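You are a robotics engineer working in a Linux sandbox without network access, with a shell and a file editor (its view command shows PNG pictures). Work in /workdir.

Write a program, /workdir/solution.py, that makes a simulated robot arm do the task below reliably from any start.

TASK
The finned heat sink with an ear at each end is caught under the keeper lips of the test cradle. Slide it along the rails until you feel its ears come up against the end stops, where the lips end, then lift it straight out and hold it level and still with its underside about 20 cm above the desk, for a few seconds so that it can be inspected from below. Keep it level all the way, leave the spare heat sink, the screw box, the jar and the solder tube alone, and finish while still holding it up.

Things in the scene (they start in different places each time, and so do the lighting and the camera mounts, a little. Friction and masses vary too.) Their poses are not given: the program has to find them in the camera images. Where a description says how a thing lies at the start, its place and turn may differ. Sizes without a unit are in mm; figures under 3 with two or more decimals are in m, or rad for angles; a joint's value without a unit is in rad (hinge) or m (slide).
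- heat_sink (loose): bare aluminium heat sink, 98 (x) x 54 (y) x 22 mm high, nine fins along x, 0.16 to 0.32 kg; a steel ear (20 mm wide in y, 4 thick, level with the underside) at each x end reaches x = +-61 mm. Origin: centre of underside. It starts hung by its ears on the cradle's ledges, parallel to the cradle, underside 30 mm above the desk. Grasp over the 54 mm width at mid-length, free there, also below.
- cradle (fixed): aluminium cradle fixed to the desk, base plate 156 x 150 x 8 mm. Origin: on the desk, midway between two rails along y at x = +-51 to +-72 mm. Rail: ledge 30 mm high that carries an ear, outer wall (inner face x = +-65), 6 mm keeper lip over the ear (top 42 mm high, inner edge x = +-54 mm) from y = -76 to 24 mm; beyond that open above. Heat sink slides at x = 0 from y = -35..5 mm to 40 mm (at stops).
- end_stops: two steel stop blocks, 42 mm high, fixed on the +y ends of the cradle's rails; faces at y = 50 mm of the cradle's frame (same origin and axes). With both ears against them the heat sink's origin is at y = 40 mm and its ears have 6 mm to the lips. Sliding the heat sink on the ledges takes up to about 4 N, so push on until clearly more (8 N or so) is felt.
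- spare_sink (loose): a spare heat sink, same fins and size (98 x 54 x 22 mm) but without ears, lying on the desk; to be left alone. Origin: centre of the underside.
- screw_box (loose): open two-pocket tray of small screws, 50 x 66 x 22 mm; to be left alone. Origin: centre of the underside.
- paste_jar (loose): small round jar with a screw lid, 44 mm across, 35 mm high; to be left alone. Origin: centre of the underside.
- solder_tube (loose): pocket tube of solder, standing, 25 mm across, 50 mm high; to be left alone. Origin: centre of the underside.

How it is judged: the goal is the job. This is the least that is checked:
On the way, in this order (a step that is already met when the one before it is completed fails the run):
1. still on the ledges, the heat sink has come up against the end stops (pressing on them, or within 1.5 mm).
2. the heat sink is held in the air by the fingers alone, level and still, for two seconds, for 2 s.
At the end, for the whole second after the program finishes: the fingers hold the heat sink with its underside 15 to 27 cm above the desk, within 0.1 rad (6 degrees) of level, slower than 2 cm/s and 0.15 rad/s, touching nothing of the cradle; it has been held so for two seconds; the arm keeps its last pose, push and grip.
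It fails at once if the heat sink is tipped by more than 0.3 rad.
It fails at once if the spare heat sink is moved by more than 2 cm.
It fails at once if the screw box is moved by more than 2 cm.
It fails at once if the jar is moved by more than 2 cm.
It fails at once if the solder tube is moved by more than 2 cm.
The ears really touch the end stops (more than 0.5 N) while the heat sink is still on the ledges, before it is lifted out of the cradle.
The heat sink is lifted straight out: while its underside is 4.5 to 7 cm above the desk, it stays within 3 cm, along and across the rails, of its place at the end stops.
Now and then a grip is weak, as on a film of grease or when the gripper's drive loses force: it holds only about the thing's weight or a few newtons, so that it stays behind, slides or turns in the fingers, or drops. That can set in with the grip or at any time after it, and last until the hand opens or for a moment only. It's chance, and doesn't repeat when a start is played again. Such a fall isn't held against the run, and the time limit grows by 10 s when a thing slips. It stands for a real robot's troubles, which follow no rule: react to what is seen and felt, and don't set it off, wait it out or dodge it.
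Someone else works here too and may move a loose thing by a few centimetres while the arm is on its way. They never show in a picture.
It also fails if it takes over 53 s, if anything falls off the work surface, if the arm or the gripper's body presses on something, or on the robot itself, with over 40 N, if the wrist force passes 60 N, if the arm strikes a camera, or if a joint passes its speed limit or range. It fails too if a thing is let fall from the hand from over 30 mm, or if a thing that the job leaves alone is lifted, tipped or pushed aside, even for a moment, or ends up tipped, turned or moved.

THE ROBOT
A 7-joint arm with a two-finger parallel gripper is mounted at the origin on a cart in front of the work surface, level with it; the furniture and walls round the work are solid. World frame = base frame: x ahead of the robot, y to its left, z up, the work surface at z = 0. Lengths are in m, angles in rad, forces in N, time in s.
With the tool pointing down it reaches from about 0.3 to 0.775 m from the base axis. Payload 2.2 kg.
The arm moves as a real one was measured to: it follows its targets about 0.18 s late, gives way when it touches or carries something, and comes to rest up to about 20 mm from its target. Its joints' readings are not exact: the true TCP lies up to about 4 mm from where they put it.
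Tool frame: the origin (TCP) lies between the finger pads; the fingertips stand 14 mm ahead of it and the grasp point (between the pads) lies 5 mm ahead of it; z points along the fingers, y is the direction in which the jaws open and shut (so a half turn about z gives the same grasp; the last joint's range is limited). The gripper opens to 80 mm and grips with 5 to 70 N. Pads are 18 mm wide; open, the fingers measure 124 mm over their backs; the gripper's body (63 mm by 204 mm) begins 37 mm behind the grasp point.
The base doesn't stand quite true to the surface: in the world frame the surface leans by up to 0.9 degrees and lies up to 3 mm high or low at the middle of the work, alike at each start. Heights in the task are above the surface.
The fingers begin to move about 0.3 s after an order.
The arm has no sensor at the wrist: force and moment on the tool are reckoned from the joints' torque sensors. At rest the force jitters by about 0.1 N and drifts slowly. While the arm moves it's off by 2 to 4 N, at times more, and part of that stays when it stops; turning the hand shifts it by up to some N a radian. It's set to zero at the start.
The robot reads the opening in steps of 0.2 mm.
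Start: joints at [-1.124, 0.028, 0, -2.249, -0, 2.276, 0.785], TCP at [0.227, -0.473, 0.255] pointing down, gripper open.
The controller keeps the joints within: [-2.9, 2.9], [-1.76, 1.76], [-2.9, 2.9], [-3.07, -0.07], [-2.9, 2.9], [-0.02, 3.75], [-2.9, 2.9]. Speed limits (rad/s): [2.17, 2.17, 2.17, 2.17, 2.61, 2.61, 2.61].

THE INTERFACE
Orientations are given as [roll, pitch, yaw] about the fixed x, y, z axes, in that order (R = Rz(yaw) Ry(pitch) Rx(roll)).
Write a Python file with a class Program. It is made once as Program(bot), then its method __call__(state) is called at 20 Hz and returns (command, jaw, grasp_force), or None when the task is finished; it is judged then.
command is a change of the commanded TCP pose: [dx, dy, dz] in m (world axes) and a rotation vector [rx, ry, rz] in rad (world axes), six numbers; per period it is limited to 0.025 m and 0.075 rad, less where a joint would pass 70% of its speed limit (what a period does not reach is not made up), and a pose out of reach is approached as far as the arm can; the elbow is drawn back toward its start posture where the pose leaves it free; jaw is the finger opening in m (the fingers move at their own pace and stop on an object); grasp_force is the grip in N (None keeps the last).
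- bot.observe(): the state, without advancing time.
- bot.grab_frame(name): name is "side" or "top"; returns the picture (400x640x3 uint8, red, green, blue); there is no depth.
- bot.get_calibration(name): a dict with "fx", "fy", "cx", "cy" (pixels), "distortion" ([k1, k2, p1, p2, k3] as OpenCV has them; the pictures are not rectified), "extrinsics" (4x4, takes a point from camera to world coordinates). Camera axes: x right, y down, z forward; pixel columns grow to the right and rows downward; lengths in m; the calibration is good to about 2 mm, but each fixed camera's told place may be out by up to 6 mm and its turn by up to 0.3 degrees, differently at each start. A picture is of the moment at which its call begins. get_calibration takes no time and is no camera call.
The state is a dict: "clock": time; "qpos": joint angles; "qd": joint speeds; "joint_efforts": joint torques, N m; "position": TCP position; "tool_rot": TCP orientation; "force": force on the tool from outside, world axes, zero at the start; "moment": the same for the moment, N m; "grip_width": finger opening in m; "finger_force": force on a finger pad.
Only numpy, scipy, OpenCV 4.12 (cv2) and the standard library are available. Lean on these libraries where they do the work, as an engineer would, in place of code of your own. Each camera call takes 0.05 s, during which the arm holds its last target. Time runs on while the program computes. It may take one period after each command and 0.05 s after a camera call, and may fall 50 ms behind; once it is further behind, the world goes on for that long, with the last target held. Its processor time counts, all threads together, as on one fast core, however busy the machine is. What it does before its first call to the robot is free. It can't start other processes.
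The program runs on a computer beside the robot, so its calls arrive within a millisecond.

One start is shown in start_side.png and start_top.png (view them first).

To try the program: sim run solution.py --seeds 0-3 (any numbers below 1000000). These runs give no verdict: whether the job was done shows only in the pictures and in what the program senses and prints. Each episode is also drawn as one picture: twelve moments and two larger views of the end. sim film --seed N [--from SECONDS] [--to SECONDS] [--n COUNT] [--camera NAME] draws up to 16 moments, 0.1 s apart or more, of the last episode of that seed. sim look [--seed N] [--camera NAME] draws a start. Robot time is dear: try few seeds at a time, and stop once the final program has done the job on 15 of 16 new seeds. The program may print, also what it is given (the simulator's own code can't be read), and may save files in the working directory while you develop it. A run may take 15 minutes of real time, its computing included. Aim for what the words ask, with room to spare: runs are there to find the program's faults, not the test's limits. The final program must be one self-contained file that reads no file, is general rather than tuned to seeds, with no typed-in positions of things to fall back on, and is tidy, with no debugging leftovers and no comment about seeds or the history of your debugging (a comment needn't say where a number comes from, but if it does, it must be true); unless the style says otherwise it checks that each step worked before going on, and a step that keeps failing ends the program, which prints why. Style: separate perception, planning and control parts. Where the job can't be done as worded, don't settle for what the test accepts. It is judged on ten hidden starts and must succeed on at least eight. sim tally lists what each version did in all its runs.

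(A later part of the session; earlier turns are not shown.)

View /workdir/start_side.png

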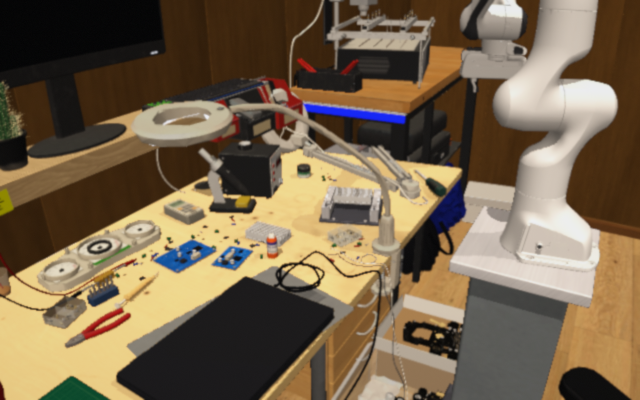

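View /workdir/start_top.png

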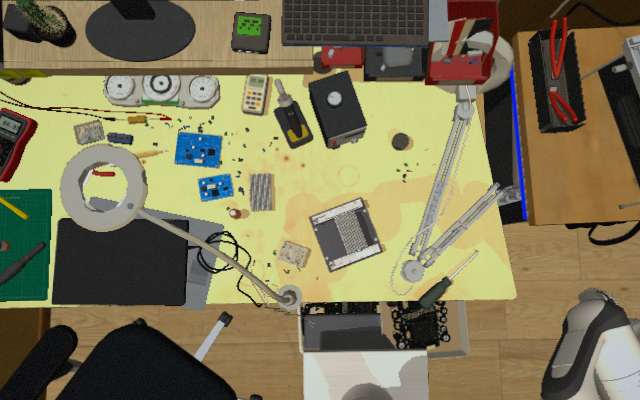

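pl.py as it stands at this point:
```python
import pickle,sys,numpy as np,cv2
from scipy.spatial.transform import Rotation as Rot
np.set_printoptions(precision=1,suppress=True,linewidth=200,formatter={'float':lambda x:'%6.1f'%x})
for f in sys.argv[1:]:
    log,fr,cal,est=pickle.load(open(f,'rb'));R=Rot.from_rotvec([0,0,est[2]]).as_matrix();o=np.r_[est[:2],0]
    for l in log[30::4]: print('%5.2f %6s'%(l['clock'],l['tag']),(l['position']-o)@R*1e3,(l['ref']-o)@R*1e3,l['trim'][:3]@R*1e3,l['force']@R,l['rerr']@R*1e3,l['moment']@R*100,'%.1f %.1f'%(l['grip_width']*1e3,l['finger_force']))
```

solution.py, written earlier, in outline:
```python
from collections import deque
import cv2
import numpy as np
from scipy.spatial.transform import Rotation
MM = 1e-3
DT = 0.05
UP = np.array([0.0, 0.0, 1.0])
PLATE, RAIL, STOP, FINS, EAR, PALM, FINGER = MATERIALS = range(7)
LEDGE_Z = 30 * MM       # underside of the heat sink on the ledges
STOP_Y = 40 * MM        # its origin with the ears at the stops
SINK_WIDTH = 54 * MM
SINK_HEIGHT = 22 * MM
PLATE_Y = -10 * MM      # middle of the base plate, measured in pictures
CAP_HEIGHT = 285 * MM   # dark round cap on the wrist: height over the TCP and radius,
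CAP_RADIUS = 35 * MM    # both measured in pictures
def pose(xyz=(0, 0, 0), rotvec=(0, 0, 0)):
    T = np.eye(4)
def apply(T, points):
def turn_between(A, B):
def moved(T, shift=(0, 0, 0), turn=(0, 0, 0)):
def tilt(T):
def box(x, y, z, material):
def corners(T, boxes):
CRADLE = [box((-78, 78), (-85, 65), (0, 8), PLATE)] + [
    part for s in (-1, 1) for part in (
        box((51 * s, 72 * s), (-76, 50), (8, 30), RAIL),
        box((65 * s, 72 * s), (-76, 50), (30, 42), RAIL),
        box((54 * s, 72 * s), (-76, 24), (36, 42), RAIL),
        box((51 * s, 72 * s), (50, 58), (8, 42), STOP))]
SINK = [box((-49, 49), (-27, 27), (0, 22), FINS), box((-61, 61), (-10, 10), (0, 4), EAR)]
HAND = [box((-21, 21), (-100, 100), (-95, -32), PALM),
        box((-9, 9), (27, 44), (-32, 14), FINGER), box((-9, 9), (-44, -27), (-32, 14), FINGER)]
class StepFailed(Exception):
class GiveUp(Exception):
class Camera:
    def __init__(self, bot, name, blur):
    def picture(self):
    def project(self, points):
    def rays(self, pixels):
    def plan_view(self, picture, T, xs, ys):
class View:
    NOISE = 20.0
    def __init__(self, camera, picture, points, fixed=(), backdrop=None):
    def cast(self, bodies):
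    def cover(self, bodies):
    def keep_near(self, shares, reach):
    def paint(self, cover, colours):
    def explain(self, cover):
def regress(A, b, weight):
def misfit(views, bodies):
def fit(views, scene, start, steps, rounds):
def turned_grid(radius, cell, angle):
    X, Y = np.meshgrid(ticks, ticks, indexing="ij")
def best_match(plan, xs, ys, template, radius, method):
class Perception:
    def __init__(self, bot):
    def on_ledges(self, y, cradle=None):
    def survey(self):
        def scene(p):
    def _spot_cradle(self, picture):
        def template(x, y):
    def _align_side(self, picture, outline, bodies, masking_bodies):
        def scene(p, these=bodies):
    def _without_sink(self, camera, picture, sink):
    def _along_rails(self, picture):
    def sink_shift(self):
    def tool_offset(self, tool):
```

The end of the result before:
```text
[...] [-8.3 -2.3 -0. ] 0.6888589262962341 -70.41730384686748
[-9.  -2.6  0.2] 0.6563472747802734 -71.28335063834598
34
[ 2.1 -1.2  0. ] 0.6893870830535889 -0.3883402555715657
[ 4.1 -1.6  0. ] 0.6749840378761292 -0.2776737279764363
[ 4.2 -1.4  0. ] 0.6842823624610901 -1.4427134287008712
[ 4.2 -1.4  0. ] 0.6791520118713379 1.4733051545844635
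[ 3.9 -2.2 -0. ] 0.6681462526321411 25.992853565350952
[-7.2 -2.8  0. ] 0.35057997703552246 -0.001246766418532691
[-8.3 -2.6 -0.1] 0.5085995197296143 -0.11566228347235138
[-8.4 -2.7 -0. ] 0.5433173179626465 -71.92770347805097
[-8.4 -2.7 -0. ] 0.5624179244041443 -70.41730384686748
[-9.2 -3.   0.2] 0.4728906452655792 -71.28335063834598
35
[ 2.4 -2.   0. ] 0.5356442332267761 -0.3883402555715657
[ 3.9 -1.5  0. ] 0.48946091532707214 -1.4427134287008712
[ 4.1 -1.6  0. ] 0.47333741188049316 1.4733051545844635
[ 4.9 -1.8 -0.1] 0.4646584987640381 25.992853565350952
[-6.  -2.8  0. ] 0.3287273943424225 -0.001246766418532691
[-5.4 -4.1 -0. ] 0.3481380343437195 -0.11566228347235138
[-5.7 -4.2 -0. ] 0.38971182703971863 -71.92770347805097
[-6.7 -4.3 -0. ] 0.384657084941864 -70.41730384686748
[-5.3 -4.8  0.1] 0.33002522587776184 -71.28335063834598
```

```bash
cd /workdir; sed -i "s/^CAP_RADIUS = .. /CAP_RADIUS = 33 /" solution.py; rm log/*.tmp 2>/dev/null; mkdir -p old; mv log/* old/
cat > go.sh <<'E'
cat solution.py dbg_tail.py > dbg.py; sim run dbg.py --seeds $1
E
sh go.sh 0,1,5,11
cat > pl.py <<'E'
import pickle,sys,numpy as np,cv2
from solution import *
np.set_printoptions(precision=1,suppress=True,linewidth=200,formatter={'float':lambda x:'%6.1f'%x})
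d=pickle.load(open('log/%s.pkl'%sys.argv[1],'rb'));C=d['cradle'];R=C[:3,:3];o=C[:3,3]-d['offset']
t0,t1,n=map(float,sys.argv[2:5])
for l in d['log'][::int(n)]:
  if t0<=l['clock']<=t1: print('%5.2f %-16s'%(l['clock'],l['tag'][-16:]),(l['position']-o)@R*1e3,(l['ref'][:3,3]-o)@R*1e3,l['w'][:3]@R,'%5.2f'%l['w'][5],turn_between(l['tool'],l['ref'])@R*1e3,'%.1f %.1f'%(l['grip_width']*1e3,l['finger_force']))
E
```

```text
seed 0: ran (22.05 s, 0.7 s of it while the program computed)
  peaks (forces smoothed over 0.04 s; joint_speed as a share of its limit): {'wrist_N': 8.18, 'joint_speed': 0.41}
  printed:
      4.4 s  offset [ 4.25857845 -1.75034583  0.0282672 ] score 0.7107739448547363
      4.4 s  shift -0.18206082092638498
      8.6 s  grip 0.053799 9.101257771253586 at [ 2.13663133 -1.53732797 44.79707028]
     12.9 s  resistance of 10.3 N at y = 39.3 mm, 5 mm off centre
    log 0.40871
seed 1: ran (22.78 s, 0.58 s of it while the program computed)
  peaks (forces smoothed over 0.04 s; joint_speed as a share of its limit): {'wrist_N': 7.16, 'joint_speed': 0.38}
  printed:
      4.3 s  offset [-4.00941278  3.19443175 -0.01466183] score 0.7260252237319946
      4.3 s  shift 1.2584827928165885
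      8.5 s  grip 0.053118 59.8492523515597 at [  1.36207756 -20.33414759  44.04454204]
     13.7 s  resistance of 10.6 N at y = 35.6 mm, 32 mm off centre
    log 0.40850
seed 5: stopped at 5.97 s: the arm or the gripper's body pressed on something with over 40 N (arm wrist1 on magnifier_lamp_c5) (5.97 s, 0.65 s of it while the program computed)
  peaks (forces smoothed over 0.04 s; joint_speed as a share of its limit): {'wrist_N': 2.52, 'joint_speed': 0.45}
  printed:
      4.6 s  offset [ 0.04992886 -3.16185332  0.01380948] score 0.6825896501541138
      4.6 s  shift -0.5272555784268523
seed 11: ran (21.52 s, 0.68 s of it while the program computed)
  peaks (forces smoothed over 0.04 s; joint_speed as a share of its limit): {'wrist_N': 11.26, 'joint_speed': 0.36}
  printed:
      4.1 s  offset [-8.14742702e+00 -2.43709342e+00 -2.93807599e-03] score 0.6774488687515259
      4.1 s  shift -0.09798121571888072
      8.3 s  grip 0.053118 59.8657607473433 at [ 1.08679762  4.37669976 44.40952803]
     12.4 s  resistance of 10.9 N at y = 39.5 mm, 13 mm off centre
    log 0.38603
seed 0 drawn, picture: /workdir/pics/film_18_0.png
seed 1 drawn, picture: /workdir/pics/film_18_1.png
seed 5 drawn, picture: /workdir/pics/film_18_5.png
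seed 11 drawn, picture: /workdir/pics/film_18_11.png
4 run
```

View /workdir/pics/film_18_5.png

View /workdir/pics/film_18_0.png

```bash
cd /workdir; python3 pl.py 0.40871 7.5 30 4;python3 pl.py 0.40850 3 19 4
```

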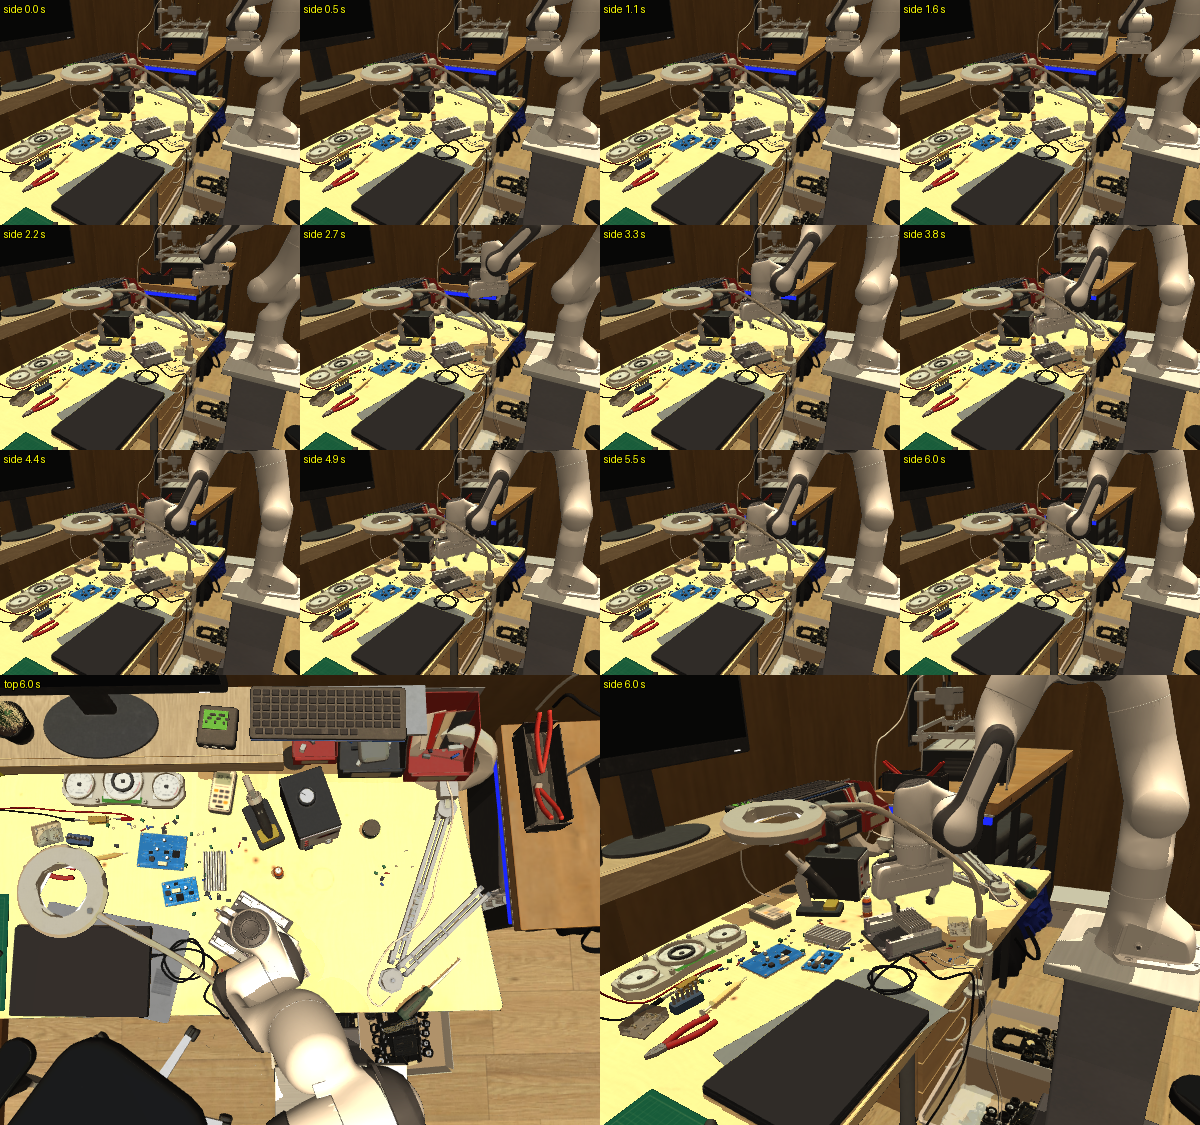

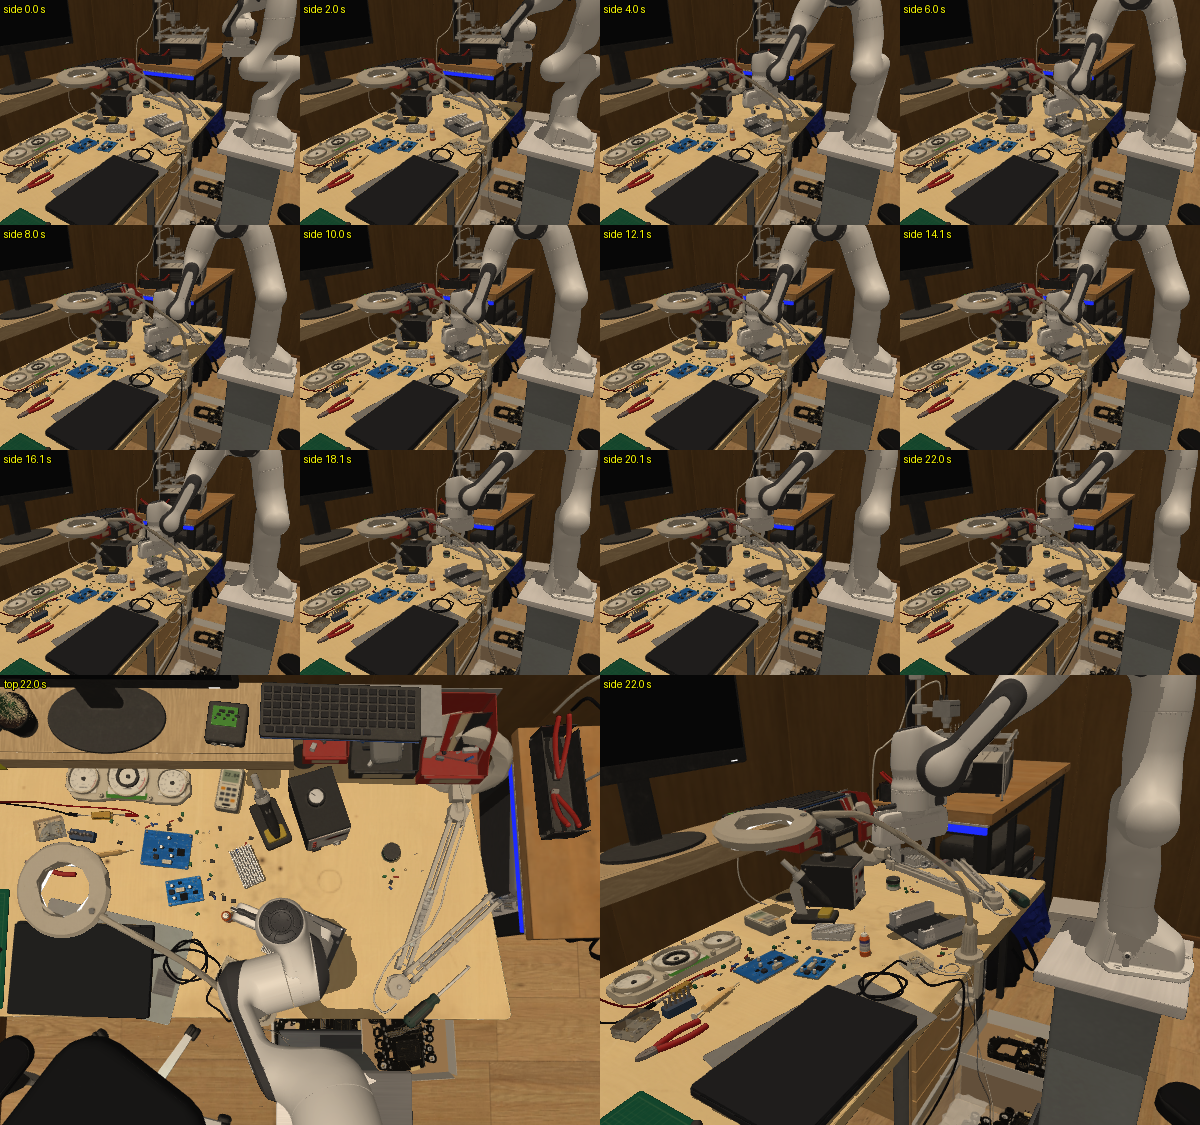

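```text
 7.50 grasp/wait       [   1.6   -1.6   44.2] [  -0.0   -2.8   46.0] [  -0.1   -0.1   -0.1]  0.01 [  -0.4   -0.3    0.3] 79.9 0.0
 7.70 grasp/wait       [   2.0   -1.2   45.0] [  -0.0   -2.8   46.0] [  -0.0    0.1   -0.1]  0.00 [  -1.2    1.2    0.0] 79.9 0.0
 7.90 grasp/wait       [   2.0   -1.2   44.9] [  -0.0   -2.8   46.0] [   0.0    0.2   -0.1] -0.01 [  -0.9    1.0   -0.0] 79.9 0.0
 8.10 grasp/wait       [   2.0   -1.3   44.8] [  -0.0   -2.8   46.0] [   0.2    0.4    0.0] -0.02 [  -0.6    0.9   -0.0] 69.2 0.0
 8.30 grasp/wait       [   2.1   -1.5   44.8] [  -0.0   -2.8   46.0] [  -0.1    0.1    0.4] -0.01 [  -0.3    0.9    0.2] 53.1 59.9
 8.50 grasp/wait       [   2.1   -1.5   44.8] [  -0.0   -2.8   46.0] [  -0.0    0.0    0.4] -0.01 [  -0.1    1.0    0.5] 53.6 14.9
 8.70 slide            [   2.1   -1.5   44.8] [   2.1    1.7   44.1] [   0.3    0.1    0.4]  0.00 [   0.2    1.0    0.1] 53.8 8.5
 8.90 slide            [   1.8   -0.9   44.8] [   2.1    4.9   44.1] [   0.4   -0.6    0.0] -0.02 [   0.5    1.3    0.4] 53.8 8.5
 9.10 slide            [   0.7    1.7   45.1] [   2.1    8.1   44.1] [   0.1   -2.1   -0.7] -0.02 [  -0.9    1.7   -1.0] 53.8 8.5
 9.30 slide            [   0.8    4.8   46.1] [   2.1   11.3   44.1] [  -0.1   -2.4    0.1] -0.02 [  -3.4    4.2   -2.3] 53.6 8.5
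 9.50 slide            [   1.7    7.6   47.0] [   2.1   14.5   44.1] [  -0.1   -2.3   -0.7] -0.03 [  -5.7    7.4   -2.8] 53.3 8.5
 9.70 slide            [   2.7   10.6   46.8] [   2.1   17.7   44.1] [  -0.2   -4.0    1.6] -0.04 [  -6.8    8.6   -3.4] 53.6 8.5
 9.90 slide            [   3.2   13.5   45.8] [   2.1   20.9   44.1] [   0.2   -4.3    3.0] -0.06 [  -3.7    4.8   -4.1] 53.8 8.5
10.10 slide            [   3.1   16.7   44.4] [   2.1   24.1   44.1] [   0.2   -4.1    3.6] -0.05 [  -1.4    1.2   -5.5] 53.8 8.5
10.30 slide            [   2.7   19.8   43.7] [   2.1   27.3   44.1] [   1.0   -4.2    2.9] -0.08 [  -0.7   -0.3   -7.2] 53.8 8.5
10.50 slide            [   2.4   22.8   43.7] [   2.1   30.5   44.1] [   0.5   -3.6    2.4] -0.06 [  -0.5   -0.9   -8.6] 53.8 8.5
10.70 slide            [   2.2   25.7   43.7] [   2.1   33.7   44.1] [   0.7   -3.5    2.5] -0.06 [  -0.5   -1.1   -9.2] 53.8 8.5
10.90 slide            [   2.2   28.8   43.7] [   2.1   36.9   44.1] [   0.1   -3.3    2.7] -0.03 [  -0.1   -0.7   -4.9] 53.8 8.5
11.10 slide            [   2.0   32.0   43.7] [   2.1   40.1   44.1] [   0.1   -3.6    1.5] -0.03 [   0.1   -0.4   -1.3] 53.8 8.5
11.30 slide            [   2.0   35.2   43.7] [   2.1   43.3   44.1] [  -0.8   -4.0    0.7] -0.00 [   0.2   -0.4   -0.1] 53.8 8.5
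11.50 slide            [   2.1   38.2   43.7] [   2.1   46.5   44.1] [  -1.1   -4.9    0.8] -0.05 [   0.6   -0.6    0.5] 53.8 8.5
11.70 slide            [   2.1   38.7   43.7] [   2.1   49.7   44.1] [  -1.1   -5.5    0.8] -0.08 [   3.5   -2.5    3.3] 53.8 8.5
11.90 slide            [   2.2   39.1   43.6] [   2.1   52.9   44.1] [  -0.9   -6.9    1.1] -0.10 [   4.8   -3.0    3.8] 53.8 8.5
12.10 slide            [   2.2   39.2   43.6] [   2.1   56.1   44.1] [  -0.8   -8.4    1.2] -0.09 [   5.5   -2.9    3.6] 53.8 8.5
12.30 slide            [   2.4   39.2   43.4] [   2.1   59.3   44.1] [  -1.1   -9.6    1.3] -0.07 [   5.8   -2.7    3.9] 53.8 8.5
12.50 slide/wait       [   2.5   39.3   43.2] [   2.1   60.1   44.1] [  -0.8  -10.6    1.5] -0.06 [   6.0   -2.7    4.4] 53.8 8.5
12.70 slide/wait       [   2.5   39.3   43.2] [   2.1   60.1   44.1] [  -0.5  -10.4    1.1] -0.04 [   5.8   -2.9    5.2] 53.8 8.5
12.90 slide/wait       [   2.6   39.3   43.2] [   2.1   59.4   44.1] [  -0.3  -10.3    1.1] -0.05 [   5.6   -3.0    6.0] 53.8 8.5
13.10 slide/move       [   2.6   39.3   43.2] [   2.1   47.3   44.1] [  -0.3  -10.0    1.0] -0.05 [   5.4   -3.3    6.9] 53.8 8.5
13.30 slide/move       [   2.7   39.1   43.2] [   2.1   38.3   44.1] [  -1.2   -6.3    0.9] -0.07 [   4.2   -3.8   10.2] 53.8 8.5
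13.50 slide/wait       [   3.1   38.9   43.0] [   2.1   38.3   44.1] [  -2.4   -3.9    1.5] -0.02 [  -3.3    1.9    4.6] 53.8 8.5
13.70 lift/move        [   3.2   38.9   43.0] [   2.1   38.3   45.2] [  -1.8   -4.0    1.1] -0.06 [  -4.2    2.9    2.1] 53.8 8.5
13.90 lift/move        [   3.2   39.0   43.0] [   2.1   38.3   48.2] [  -1.9   -3.8    0.6] -0.06 [  -4.3    2.9    1.3] 53.8 8.5
14.10 lift/move        [   3.2   39.0   44.1] [   2.1   38.3   52.6] [  -1.9   -4.0   -0.2] -0.02 [  -5.3    4.2   -0.0] 53.8 8.5
14.30 lift/move        [   3.3   38.7   49.6] [   2.1   38.3   57.5] [  -1.9   -2.2   -2.9]  0.05 [  -6.7    6.7   -0.9] 52.9 59.8
14.50 lift/move        [   3.5   38.6   56.1] [   2.1   38.3   62.0] [  -0.9   -2.2   -2.5]  0.01 [  -3.0    3.5   -1.9] 52.9 59.8
14.70 lift/move        [   3.6   38.5   62.2] [   2.1   38.3   65.0] [  -0.7   -1.9   -3.7]  0.02 [  -0.9    2.1   -1.9] 52.9 59.8
14.90 lift/move        [   3.1   37.9   66.0] [   2.1   38.3   66.1] [  -0.1   -1.8   -3.3] -0.02 [  -0.4    1.7   -1.1] 52.9 59.8
15.10 lift/move        [   2.3   37.4   66.9] [   2.1   38.3   72.4] [  -0.1   -1.6   -3.1] -0.02 [   0.0    0.6   -0.1] 52.9 59.8
15.30 lift/move        [   1.8   37.7   69.4] [   2.1   38.3   87.1] [   0.2   -2.5   -3.5] -0.04 [   1.5   -1.4   -0.0] 52.9 59.8
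15.50 lift/move        [   2.8   38.8   82.6] [   2.1   38.3  100.5] [  -1.2   -2.9   -3.7]  0.01 [   2.7   -1.9    0.6] 52.9 59.8
15.70 lift/move        [   4.1   39.8  102.6] [   2.1   38.3  104.1] [   1.4    0.0   -2.6] -0.06 [   0.5    1.1    1.2] 52.9 59.8
15.90 lift/wait        [   2.0   38.2  111.4] [   2.1   38.3  104.1] [   0.3    0.1   -2.6] -0.02 [  -2.0    3.2    0.3] 52.9 59.8
16.15 lift/move        [  -2.0   34.9  108.3] [   2.1   38.3  107.0] [   0.0    0.5   -1.8] -0.00 [   4.2   -4.5   -0.4] 52.9 59.8
16.35 lift/move        [  -2.2   34.7  108.1] [   2.1   38.3  119.2] [   0.0    0.5   -1.6] -0.00 [   4.3   -5.0   -0.2] 52.9 59.8
16.55 lift/move        [  -0.2   36.4  110.8] [   2.1   38.3  138.7] [  -0.4    0.3   -3.4]  0.02 [   0.0   -0.1   -0.1] 52.9 59.8
16.75 lift/move        [   3.9   39.7  129.0] [   2.1   38.3  162.1] [  -1.4   -0.2   -4.6]  0.07 [  -1.0    2.6    0.3] 52.9 59.8
16.95 lift/move        [   5.2   40.5  161.7] [   2.1   38.3  184.9] [   1.1   -2.4   -4.0] -0.06 [   0.6    2.1    1.2] 52.9 59.8
17.15 lift/move        [   3.0   39.0  190.4] [   2.1   38.3  202.9] [  -0.2   -1.2   -1.5]  0.00 [  -1.1    3.9    0.8] 52.9 59.8
17.35 lift/move        [   0.7   37.4  205.8] [   2.1   38.3  212.8] [   0.4   -2.0   -2.6] -0.05 [  -1.0    3.2    0.1] 52.9 59.8
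17.55 show/settle/wait [   0.4   37.2  212.6] [   2.1   38.3  214.1] [   0.2   -4.0   -4.0] -0.04 [   0.3    1.0   -0.2] 52.9 59.8
17.75 show/settle/wait [   1.5   38.2  215.0] [   2.1   38.3  214.1] [  -1.0   -3.8   -4.7]  0.01 [  -0.1    0.6   -0.3] 52.9 59.8
17.95 show/wait        [   1.6   38.3  215.3] [   2.1   38.3  214.1] [  -1.1   -3.7   -4.6]  0.01 [  -0.3    0.6   -0.4] 52.9 59.8
18.15 show/wait        [   1.6   38.3  215.2] [   2.1   38.3  214.1] [  -1.0   -3.7   -4.5]  0.02 [  -0.2    0.5   -0.4] 52.9 59.8
18.35 show/wait        [   1.6   38.3  215.2] [   2.1   38.3  214.1] [  -1.0   -3.7   -4.5]  0.02 [  -0.2    0.5   -0.4] 52.9 59.8
18.55 show/wait        [   1.5   38.4  215.3] [   2.1   38.3  214.1] [  -0.9   -3.7   -4.3]  0.02 [  -0.2    0.5   -0.5] 52.9 59.8
18.85 show/wait        [   1.4   38.5  215.2] [   2.1   38.3  214.1] [  -0.9   -3.8   -4.3]  0.02 [  -0.2    0.5   -0.8] 52.9 59.8
19.05 show/wait        [   1.4   38.5  215.3] [   2.1   38.3  214.1] [  -0.7   -3.8   -4.4]  0.00 [  -0.2    0.5   -0.9] 52.9 59.8
19.25 show/wait        [   1.4   38.6  215.2] [   2.1   38.3  214.1] [  -0.8   -3.6   -4.3]  0.01 [  -0.2    0.5   -1.1] 52.9 59.8
19.45 show/wait        [   1.3   38.6  215.3] [   2.1   38.3  214.1] [  -0.8   -3.8   -4.4]  0.00 [  -0.2    0.5   -1.2] 52.9 59.8
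19.65 show/wait        [   1.3   38.6  215.2] [   2.1   38.3  214.1] [  -0.8   -3.7   -4.4]  0.00 [  -0.2    0.5   -1.2] 52.9 59.8
19.95 show/wait        [   1.3   38.6  215.2] [   2.1   38.3  214.1] [  -0.8   -3.7   -4.3]  0.01 [  -0.2    0.5   -1.2] 52.9 59.8
20.15 show/wait        [   1.3   38.6  215.2] [   2.1   38.3  214.1] [  -0.7   -3.7   -4.4]  0.02 [  -0.2    0.5   -1.2] 52.9 59.8
20.35 show/wait        [   1.3   38.6  215.3] [   2.1   38.3  214.1] [  -0.8   -3.7   -4.4]  0.02 [  -0.2    0.5   -1.2] 52.9 59.8
20.55 show/wait        [   1.3   38.6  215.2] [   2.1   38.3  214.1] [  -0.8   -3.7   -4.4]  0.02 [  -0.2    0.5   -1.2] 52.9 59.8
 3.08 approach/move    [ -22.3  -16.6  158.0] [  -3.5  -15.7  121.3] [   5.2    7.4    2.0]  0.68 [  -0.9    7.2   66.4] 79.9 0.0
 3.28 approach/move    [  -1.8   -7.8  122.7] [  -1.8  -14.7  106.6] [   6.4    7.1    0.7]  0.67 [ -11.3    2.3   32.8] 79.9 0.0
 3.48 oach/settle/wait [   2.4   -9.3  100.0] [  -1.8  -14.7  106.0] [   6.1    8.3    1.1]  0.79 [ -17.7   -1.8   -2.0] 79.9 0.0
 3.68 approach/settle  [   2.5  -15.7   97.8] [  -1.8  -14.7  106.0] [   6.9    8.9   -1.1]  0.88 [  -7.4   -2.0   -9.5] 79.9 0.0
 3.88 approach/settle  [   3.8  -18.3  102.1] [  -1.8  -14.7  106.0] [   6.3    9.3   -2.4]  0.88 [   6.5    1.4  -11.6] 79.9 0.0
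 4.08 approach/settle  [   5.6  -17.4  106.8] [  -1.8  -14.7  106.0] [   6.4    9.1   -2.4]  0.86 [  11.5    6.8   -7.5] 79.9 0.0
 4.28 approach/settle  [   1.7  -15.5  106.5] [  -1.8  -14.7  106.0] [   6.9    8.7   -1.3]  0.84 [   4.3    2.5   -1.3] 79.9 0.0
 4.58 grasp/move       [  -2.8  -15.3  105.4] [  -1.5  -15.4  102.5] [   0.1    0.1   -0.1] -0.00 [   1.3   -4.0    0.4] 79.9 0.0
 4.78 grasp/move       [  -3.1  -15.2  104.9] [  -0.7  -17.7   90.9] [   0.0    0.3    0.3]  0.01 [   2.0   -5.7    0.1] 79.9 0.0
 4.98 grasp/move       [  -4.0  -16.4  100.9] [  -0.0  -19.4   82.4] [  -1.3   -0.6    2.3] -0.09 [   5.7   -2.6   -0.4] 79.9 0.0
 5.18 grasp/move       [  -5.3  -17.7   86.3] [  -0.0  -19.5   80.8] [  -0.2   -0.1    4.0] -0.01 [   2.1    0.2   -0.2] 79.9 0.0
 5.38 grasp/move       [  -6.0  -18.0   75.2] [   0.0  -19.5   75.9] [  -0.2    0.0    3.7] -0.02 [  -2.8   -2.3    0.2] 79.9 0.0
 5.58 grasp/move       [  -0.9  -19.1   75.5] [  -0.0  -19.5   68.3] [  -1.5   -0.5    3.3] -0.09 [   0.1    2.6    0.2] 79.9 0.0
 5.78 grasp/move       [   0.7  -19.1   72.7] [  -0.0  -19.5   59.7] [  -1.6   -1.0    4.4] -0.13 [   1.2    0.8   -0.3] 79.9 0.0
 5.98 grasp/move       [  -0.5  -19.1   61.5] [  -0.0  -19.5   52.1] [  -2.6    0.2    4.0] -0.05 [  -0.6   -1.3   -0.3] 79.9 0.0
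 6.18 grasp/move       [  -0.8  -19.6   49.7] [  -0.0  -19.5   47.2] [  -2.1   -0.3    3.1] -0.08 [  -2.2   -1.4    0.1] 79.9 0.0
 6.38 grasp/move       [   0.4  -19.8   44.6] [  -0.0  -19.5   46.0] [  -2.9    0.5    2.9] -0.02 [  -1.7   -1.0    0.2] 79.9 0.0
 6.58 rasp/settle/wait [   1.4  -19.6   44.7] [  -0.0  -19.5   46.0] [  -2.5    0.4    2.7] -0.03 [  -0.6   -0.1   -0.0] 79.9 0.0
 6.78 grasp/settle     [   1.5  -19.8   44.6] [  -0.0  -19.5   46.0] [  -2.4    0.4    2.7] -0.03 [  -0.4    0.0   -0.1] 79.9 0.0
 6.98 grasp/settle     [   1.3  -20.2   44.5] [  -0.0  -19.5   46.0] [  -1.8    0.5    2.7] -0.00 [  -0.4   -0.2    0.1] 79.9 0.0
 7.18 grasp/settle     [   1.4  -20.1   44.4] [  -0.0  -19.5   46.0] [  -2.0    0.4    2.6] -0.01 [  -0.4   -0.2    0.1] 79.9 0.0
 7.38 grasp/settle     [   1.4  -19.8   44.3] [  -0.0  -19.5   46.0] [  -2.1    0.2    2.8] -0.03 [  -0.4   -0.2   -0.1] 79.9 0.0
 7.58 grasp/wait       [   1.4  -19.9   44.2] [  -0.0  -19.5   46.0] [  -2.2    0.3    2.9] -0.03 [  -0.4   -0.2   -0.1] 79.9 0.0
 7.78 grasp/wait       [   1.4  -20.0   44.2] [  -0.0  -19.5   46.0] [   0.0   -0.1    0.1] -0.00 [  -0.3   -0.3   -0.0] 79.9 0.0
 7.98 grasp/wait       [   1.4  -20.0   44.1] [  -0.0  -19.5   46.0] [   0.1   -0.2    0.2] -0.02 [  -0.3   -0.3   -0.0] 77.9 0.0
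 8.18 grasp/wait       [   1.4  -20.0   44.0] [  -0.0  -19.5   46.0] [   0.7   -0.9    0.3]  0.04 [  -0.1   -0.4   -0.1] 59.2 0.2
 8.38 grasp/wait       [   1.4  -20.3   44.0] [  -0.0  -19.5   46.0] [  -0.4    0.2    0.8]  0.02 [   0.1   -0.2    0.2] 53.1 59.8
 8.58 slide            [   1.4  -20.3   44.0] [   1.4  -18.7   43.3] [  -0.4    0.2    0.8]  0.01 [   0.2   -0.3    0.2] 53.1 59.8
 8.78 slide            [   1.5  -20.2   44.0] [   1.4  -15.5   43.3] [  -0.5   -0.3    1.3]  0.04 [   0.9   -0.2    0.2] 53.1 59.8
 8.98 slide            [   2.3  -18.4   44.0] [   1.4  -12.3   43.3] [  -0.5   -0.9    0.0] -0.02 [   0.9    0.3   -0.8] 53.1 59.8
 9.18 slide            [   3.3  -15.4   44.0] [   1.4   -9.1   43.3] [  -0.3   -2.6    0.2] -0.16 [   0.1    0.5   -3.2] 53.1 59.9
 9.38 slide            [   4.2  -13.2   44.0] [   1.4   -5.9   43.3] [  -0.5   -2.3    1.4] -0.13 [  -0.0    1.0   -4.3] 53.1 59.9
 9.58 slide            [   4.5  -12.2   43.9] [   1.4   -2.7   43.3] [  -0.1   -3.2    3.3] -0.13 [   1.0    3.0   -4.1] 53.1 59.8
 9.78 slide            [   3.8   -9.6   43.2] [   1.4    0.5   43.3] [   0.2   -2.6    2.8] -0.12 [   0.2    3.3   -4.6] 53.6 26.6
 9.98 slide            [   2.5   -5.9   42.1] [   1.4    3.7   43.3] [   0.1   -2.8    1.7] -0.15 [  -1.0    2.0   -7.0] 53.6 25.7
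10.18 slide            [   1.3   -2.8   42.1] [   1.4    6.9   43.3] [   1.2   -3.6    1.4] -0.20 [  -1.7   -0.3   -8.8] 53.6 25.7
10.38 slide            [   0.6    0.4   42.1] [   1.4   10.1   43.3] [   0.9   -3.8    0.7] -0.22 [  -1.7   -1.7   -6.6] 53.6 25.7
10.58 slide            [   0.4    4.0   42.1] [   1.4   13.3   43.3] [   1.5   -3.4    0.2] -0.18 [  -1.0   -2.5    0.5] 53.6 25.7
10.78 slide            [   0.7    7.6   42.1] [   1.4   16.5   43.3] [   1.6   -4.2   -0.3] -0.25 [  -0.8   -2.3    3.0] 53.6 25.7
10.98 slide            [   0.9   11.0   42.1] [   1.4   19.7   43.3] [   2.1   -4.0   -1.1] -0.23 [  -0.7   -1.8    5.0] 53.6 25.7
11.18 slide            [   1.0   14.5   42.1] [   1.4   22.9   43.3] [   2.5   -4.0   -1.9] -0.23 [  -0.6   -1.7    5.6] 53.6 25.7
11.38 slide            [   1.0   18.1   42.1] [   1.4   26.1   43.3] [   2.5   -4.4   -2.5] -0.27 [  -0.6   -1.6    5.4] 53.6 25.7
11.58 slide            [   1.0   21.6   42.1] [   1.4   29.3   43.3] [   2.7   -4.7   -3.1] -0.29 [  -0.6   -1.7    7.2] 53.6 25.7
11.78 slide            [   0.9   25.1   42.1] [   1.4   32.5   43.3] [   1.9   -4.6   -4.4] -0.31 [  -0.5   -1.7    8.7] 53.6 25.7
11.98 slide            [   1.0   28.5   42.1] [   1.4   35.7   43.3] [   1.5   -5.2   -4.2] -0.37 [  -0.3   -1.2    9.8] 53.6 25.7
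12.18 slide            [   1.2   31.8   42.1] [   1.4   38.9   43.3] [   1.5   -5.5   -4.3] -0.39 [  -0.1   -0.8   11.6] 53.6 25.7
12.38 slide            [   1.3   34.9   42.5] [   1.4   42.1   43.3] [   1.0   -6.1   -3.7] -0.44 [   0.2   -0.3   13.1] 53.6 25.7
12.58 slide            [   1.3   35.4   43.3] [   1.4   45.3   43.3] [   1.3   -6.8   -3.3] -0.37 [   1.9    1.0   17.0] 53.6 25.7
12.78 slide            [   1.3   35.5   43.9] [   1.4   48.5   43.3] [   0.8   -7.1   -2.9] -0.33 [   3.0    1.9   17.2] 53.6 25.7
12.98 slide            [   1.3   35.5   44.1] [   1.4   51.7   43.3] [   1.0   -8.6   -3.0] -0.34 [   3.3    2.0   16.9] 53.6 25.7
13.18 slide            [   1.3   35.6   44.1] [   1.4   54.1   43.3] [   0.9  -10.0   -2.8] -0.34 [   3.5    1.9   16.7] 53.6 25.7
13.38 slide/wait       [   1.3   35.6   44.1] [   1.4   54.1   43.3] [   1.0  -10.5   -2.6] -0.36 [   3.6    1.9   16.6] 53.6 25.7
13.58 slide/wait       [   1.3   35.6   44.1] [   1.4   54.1   43.3] [   0.9  -10.6   -2.6] -0.36 [   3.6    1.9   16.6] 53.6 25.7
13.78 slide/move       [   1.3   35.6   44.1] [   1.4   48.1   43.3] [   1.0  -10.6   -2.7] -0.31 [   3.4    1.9   17.0] 53.6 25.7
13.98 slide/move       [   1.3   35.5   44.1] [   1.4   35.4   43.3] [   1.5   -7.0   -1.8] -0.24 [   2.8    2.1   19.0] 53.6 25.7
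14.18 slide/wait       [   1.1   35.0   44.1] [   1.4   34.6   43.3] [   1.5   -2.9   -0.2] -0.25 [   0.2    2.7   14.6] 53.6 25.7
14.38 lift/move        [   1.0   34.6   44.1] [   1.4   34.6   44.0] [   1.1   -2.5   -0.1] -0.22 [  -0.2    2.8    8.5] 53.6 25.7
14.58 lift/move        [   1.0   34.6   44.1] [   1.4   34.6   46.6] [   1.3   -2.6   -0.5] -0.22 [  -0.2    2.8    6.6] 53.6 25.7
14.78 lift/move        [   1.1   34.5   44.2] [   1.4   34.6   50.7] [   1.3   -2.9   -2.3] -0.22 [  -0.2    2.9    5.9] 53.6 25.7
14.98 lift/move        [   1.0   34.3   45.4] [   1.4   34.6   55.6] [   1.2   -3.0   -3.8] -0.20 [  -0.4    1.7    5.2] 53.3 25.7
15.18 lift/move        [   1.4   33.9   51.9] [   1.4   34.6   60.2] [   0.3   -2.9   -4.6] -0.22 [  -0.8   -1.4    4.3] 52.9 66.5
15.38 lift/move        [   2.9   33.4   60.7] [   1.4   34.6   63.7] [   0.9   -2.8   -5.4] -0.19 [  -0.1   -0.7    3.9] 52.9 66.5
15.58 lift/move        [   3.8   33.1   65.5] [   1.4   34.6   65.3] [   0.7   -2.9   -5.7] -0.20 [   0.5    0.6    3.3] 52.9 66.5
15.78 lift/move        [   2.4   33.4   65.4] [   1.4   34.6   69.0] [   0.9   -2.4   -5.7] -0.16 [  -0.0   -1.4    3.3] 52.9 66.5
15.98 lift/move        [   1.3   33.7   66.4] [   1.4   34.6   82.4] [   0.2   -2.0   -6.1] -0.15 [  -0.1   -2.1    2.0] 52.9 66.5
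16.18 lift/move        [   2.2   33.4   77.8] [   1.4   34.6   97.1] [  -0.7   -2.0   -5.9] -0.17 [   0.6   -1.7    0.8] 52.9 66.5
16.38 lift/move        [   3.1   33.7   97.9] [   1.4   34.6  103.3] [   0.1   -2.6   -5.1] -0.19 [   0.9   -0.0    0.5] 52.9 66.5
16.58 lift/wait        [   1.3   34.6  110.3] [   1.4   34.6  103.3] [   1.0   -1.9   -4.0] -0.12 [   1.0    3.0    0.1] 52.9 66.5
16.83 lift/move        [  -3.5   36.0  107.7] [   1.4   34.6  104.6] [   0.8   -1.7   -3.0] -0.12 [  -1.4   -5.4   -0.3] 52.9 66.5
17.03 lift/move        [  -4.2   36.2  107.2] [   1.4   34.6  114.6] [   1.1   -1.8   -2.9] -0.11 [  -1.9   -6.8   -0.2] 52.9 66.5
17.23 lift/move        [  -2.9   35.8  108.3] [   1.4   34.6  132.6] [   0.3   -0.8   -4.1] -0.05 [  -1.2   -3.8   -0.1] 52.9 66.5
17.43 lift/move        [   2.7   34.2  121.9] [   1.4   34.6  155.4] [   0.8   -2.0   -6.1] -0.13 [   1.6    4.6    0.1] 52.9 66.5
17.63 lift/move        [   5.0   33.3  152.6] [   1.4   34.6  178.7] [   1.8   -1.2   -5.6] -0.04 [   1.5    1.5    1.2] 52.9 66.5
17.83 lift/move        [   3.1   34.0  183.9] [   1.4   34.6  198.3] [   3.0    0.1   -3.4]  0.07 [   1.7    2.6    1.2] 52.9 66.5
18.03 lift/move        [   0.5   35.1  202.3] [   1.4   34.6  210.5] [   1.6   -0.2   -4.7]  0.02 [   1.3    2.4    0.4] 52.9 66.5
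18.23 lift/move        [  -0.6   35.4  210.2] [   1.4   34.6  213.3] [   0.7   -2.3   -4.2] -0.17 [   0.5   -0.0   -0.1] 52.9 66.5
18.43 show/settle/wait [   0.7   35.1  213.6] [   1.4   34.6  213.3] [   0.2   -2.0   -4.2] -0.15 [   0.1   -0.1   -0.2] 52.9 66.5
18.63 show/wait        [   1.2   35.0  214.2] [   1.4   34.6  213.3] [   0.0   -2.0   -4.3] -0.17 [   0.0    0.3   -0.3] 52.9 66.5
18.83 show/wait        [   1.2   35.0  214.2] [   1.4   34.6  213.3] [  -0.0   -2.1   -4.3] -0.17 [  -0.0    0.1   -0.3] 52.9 66.5
```

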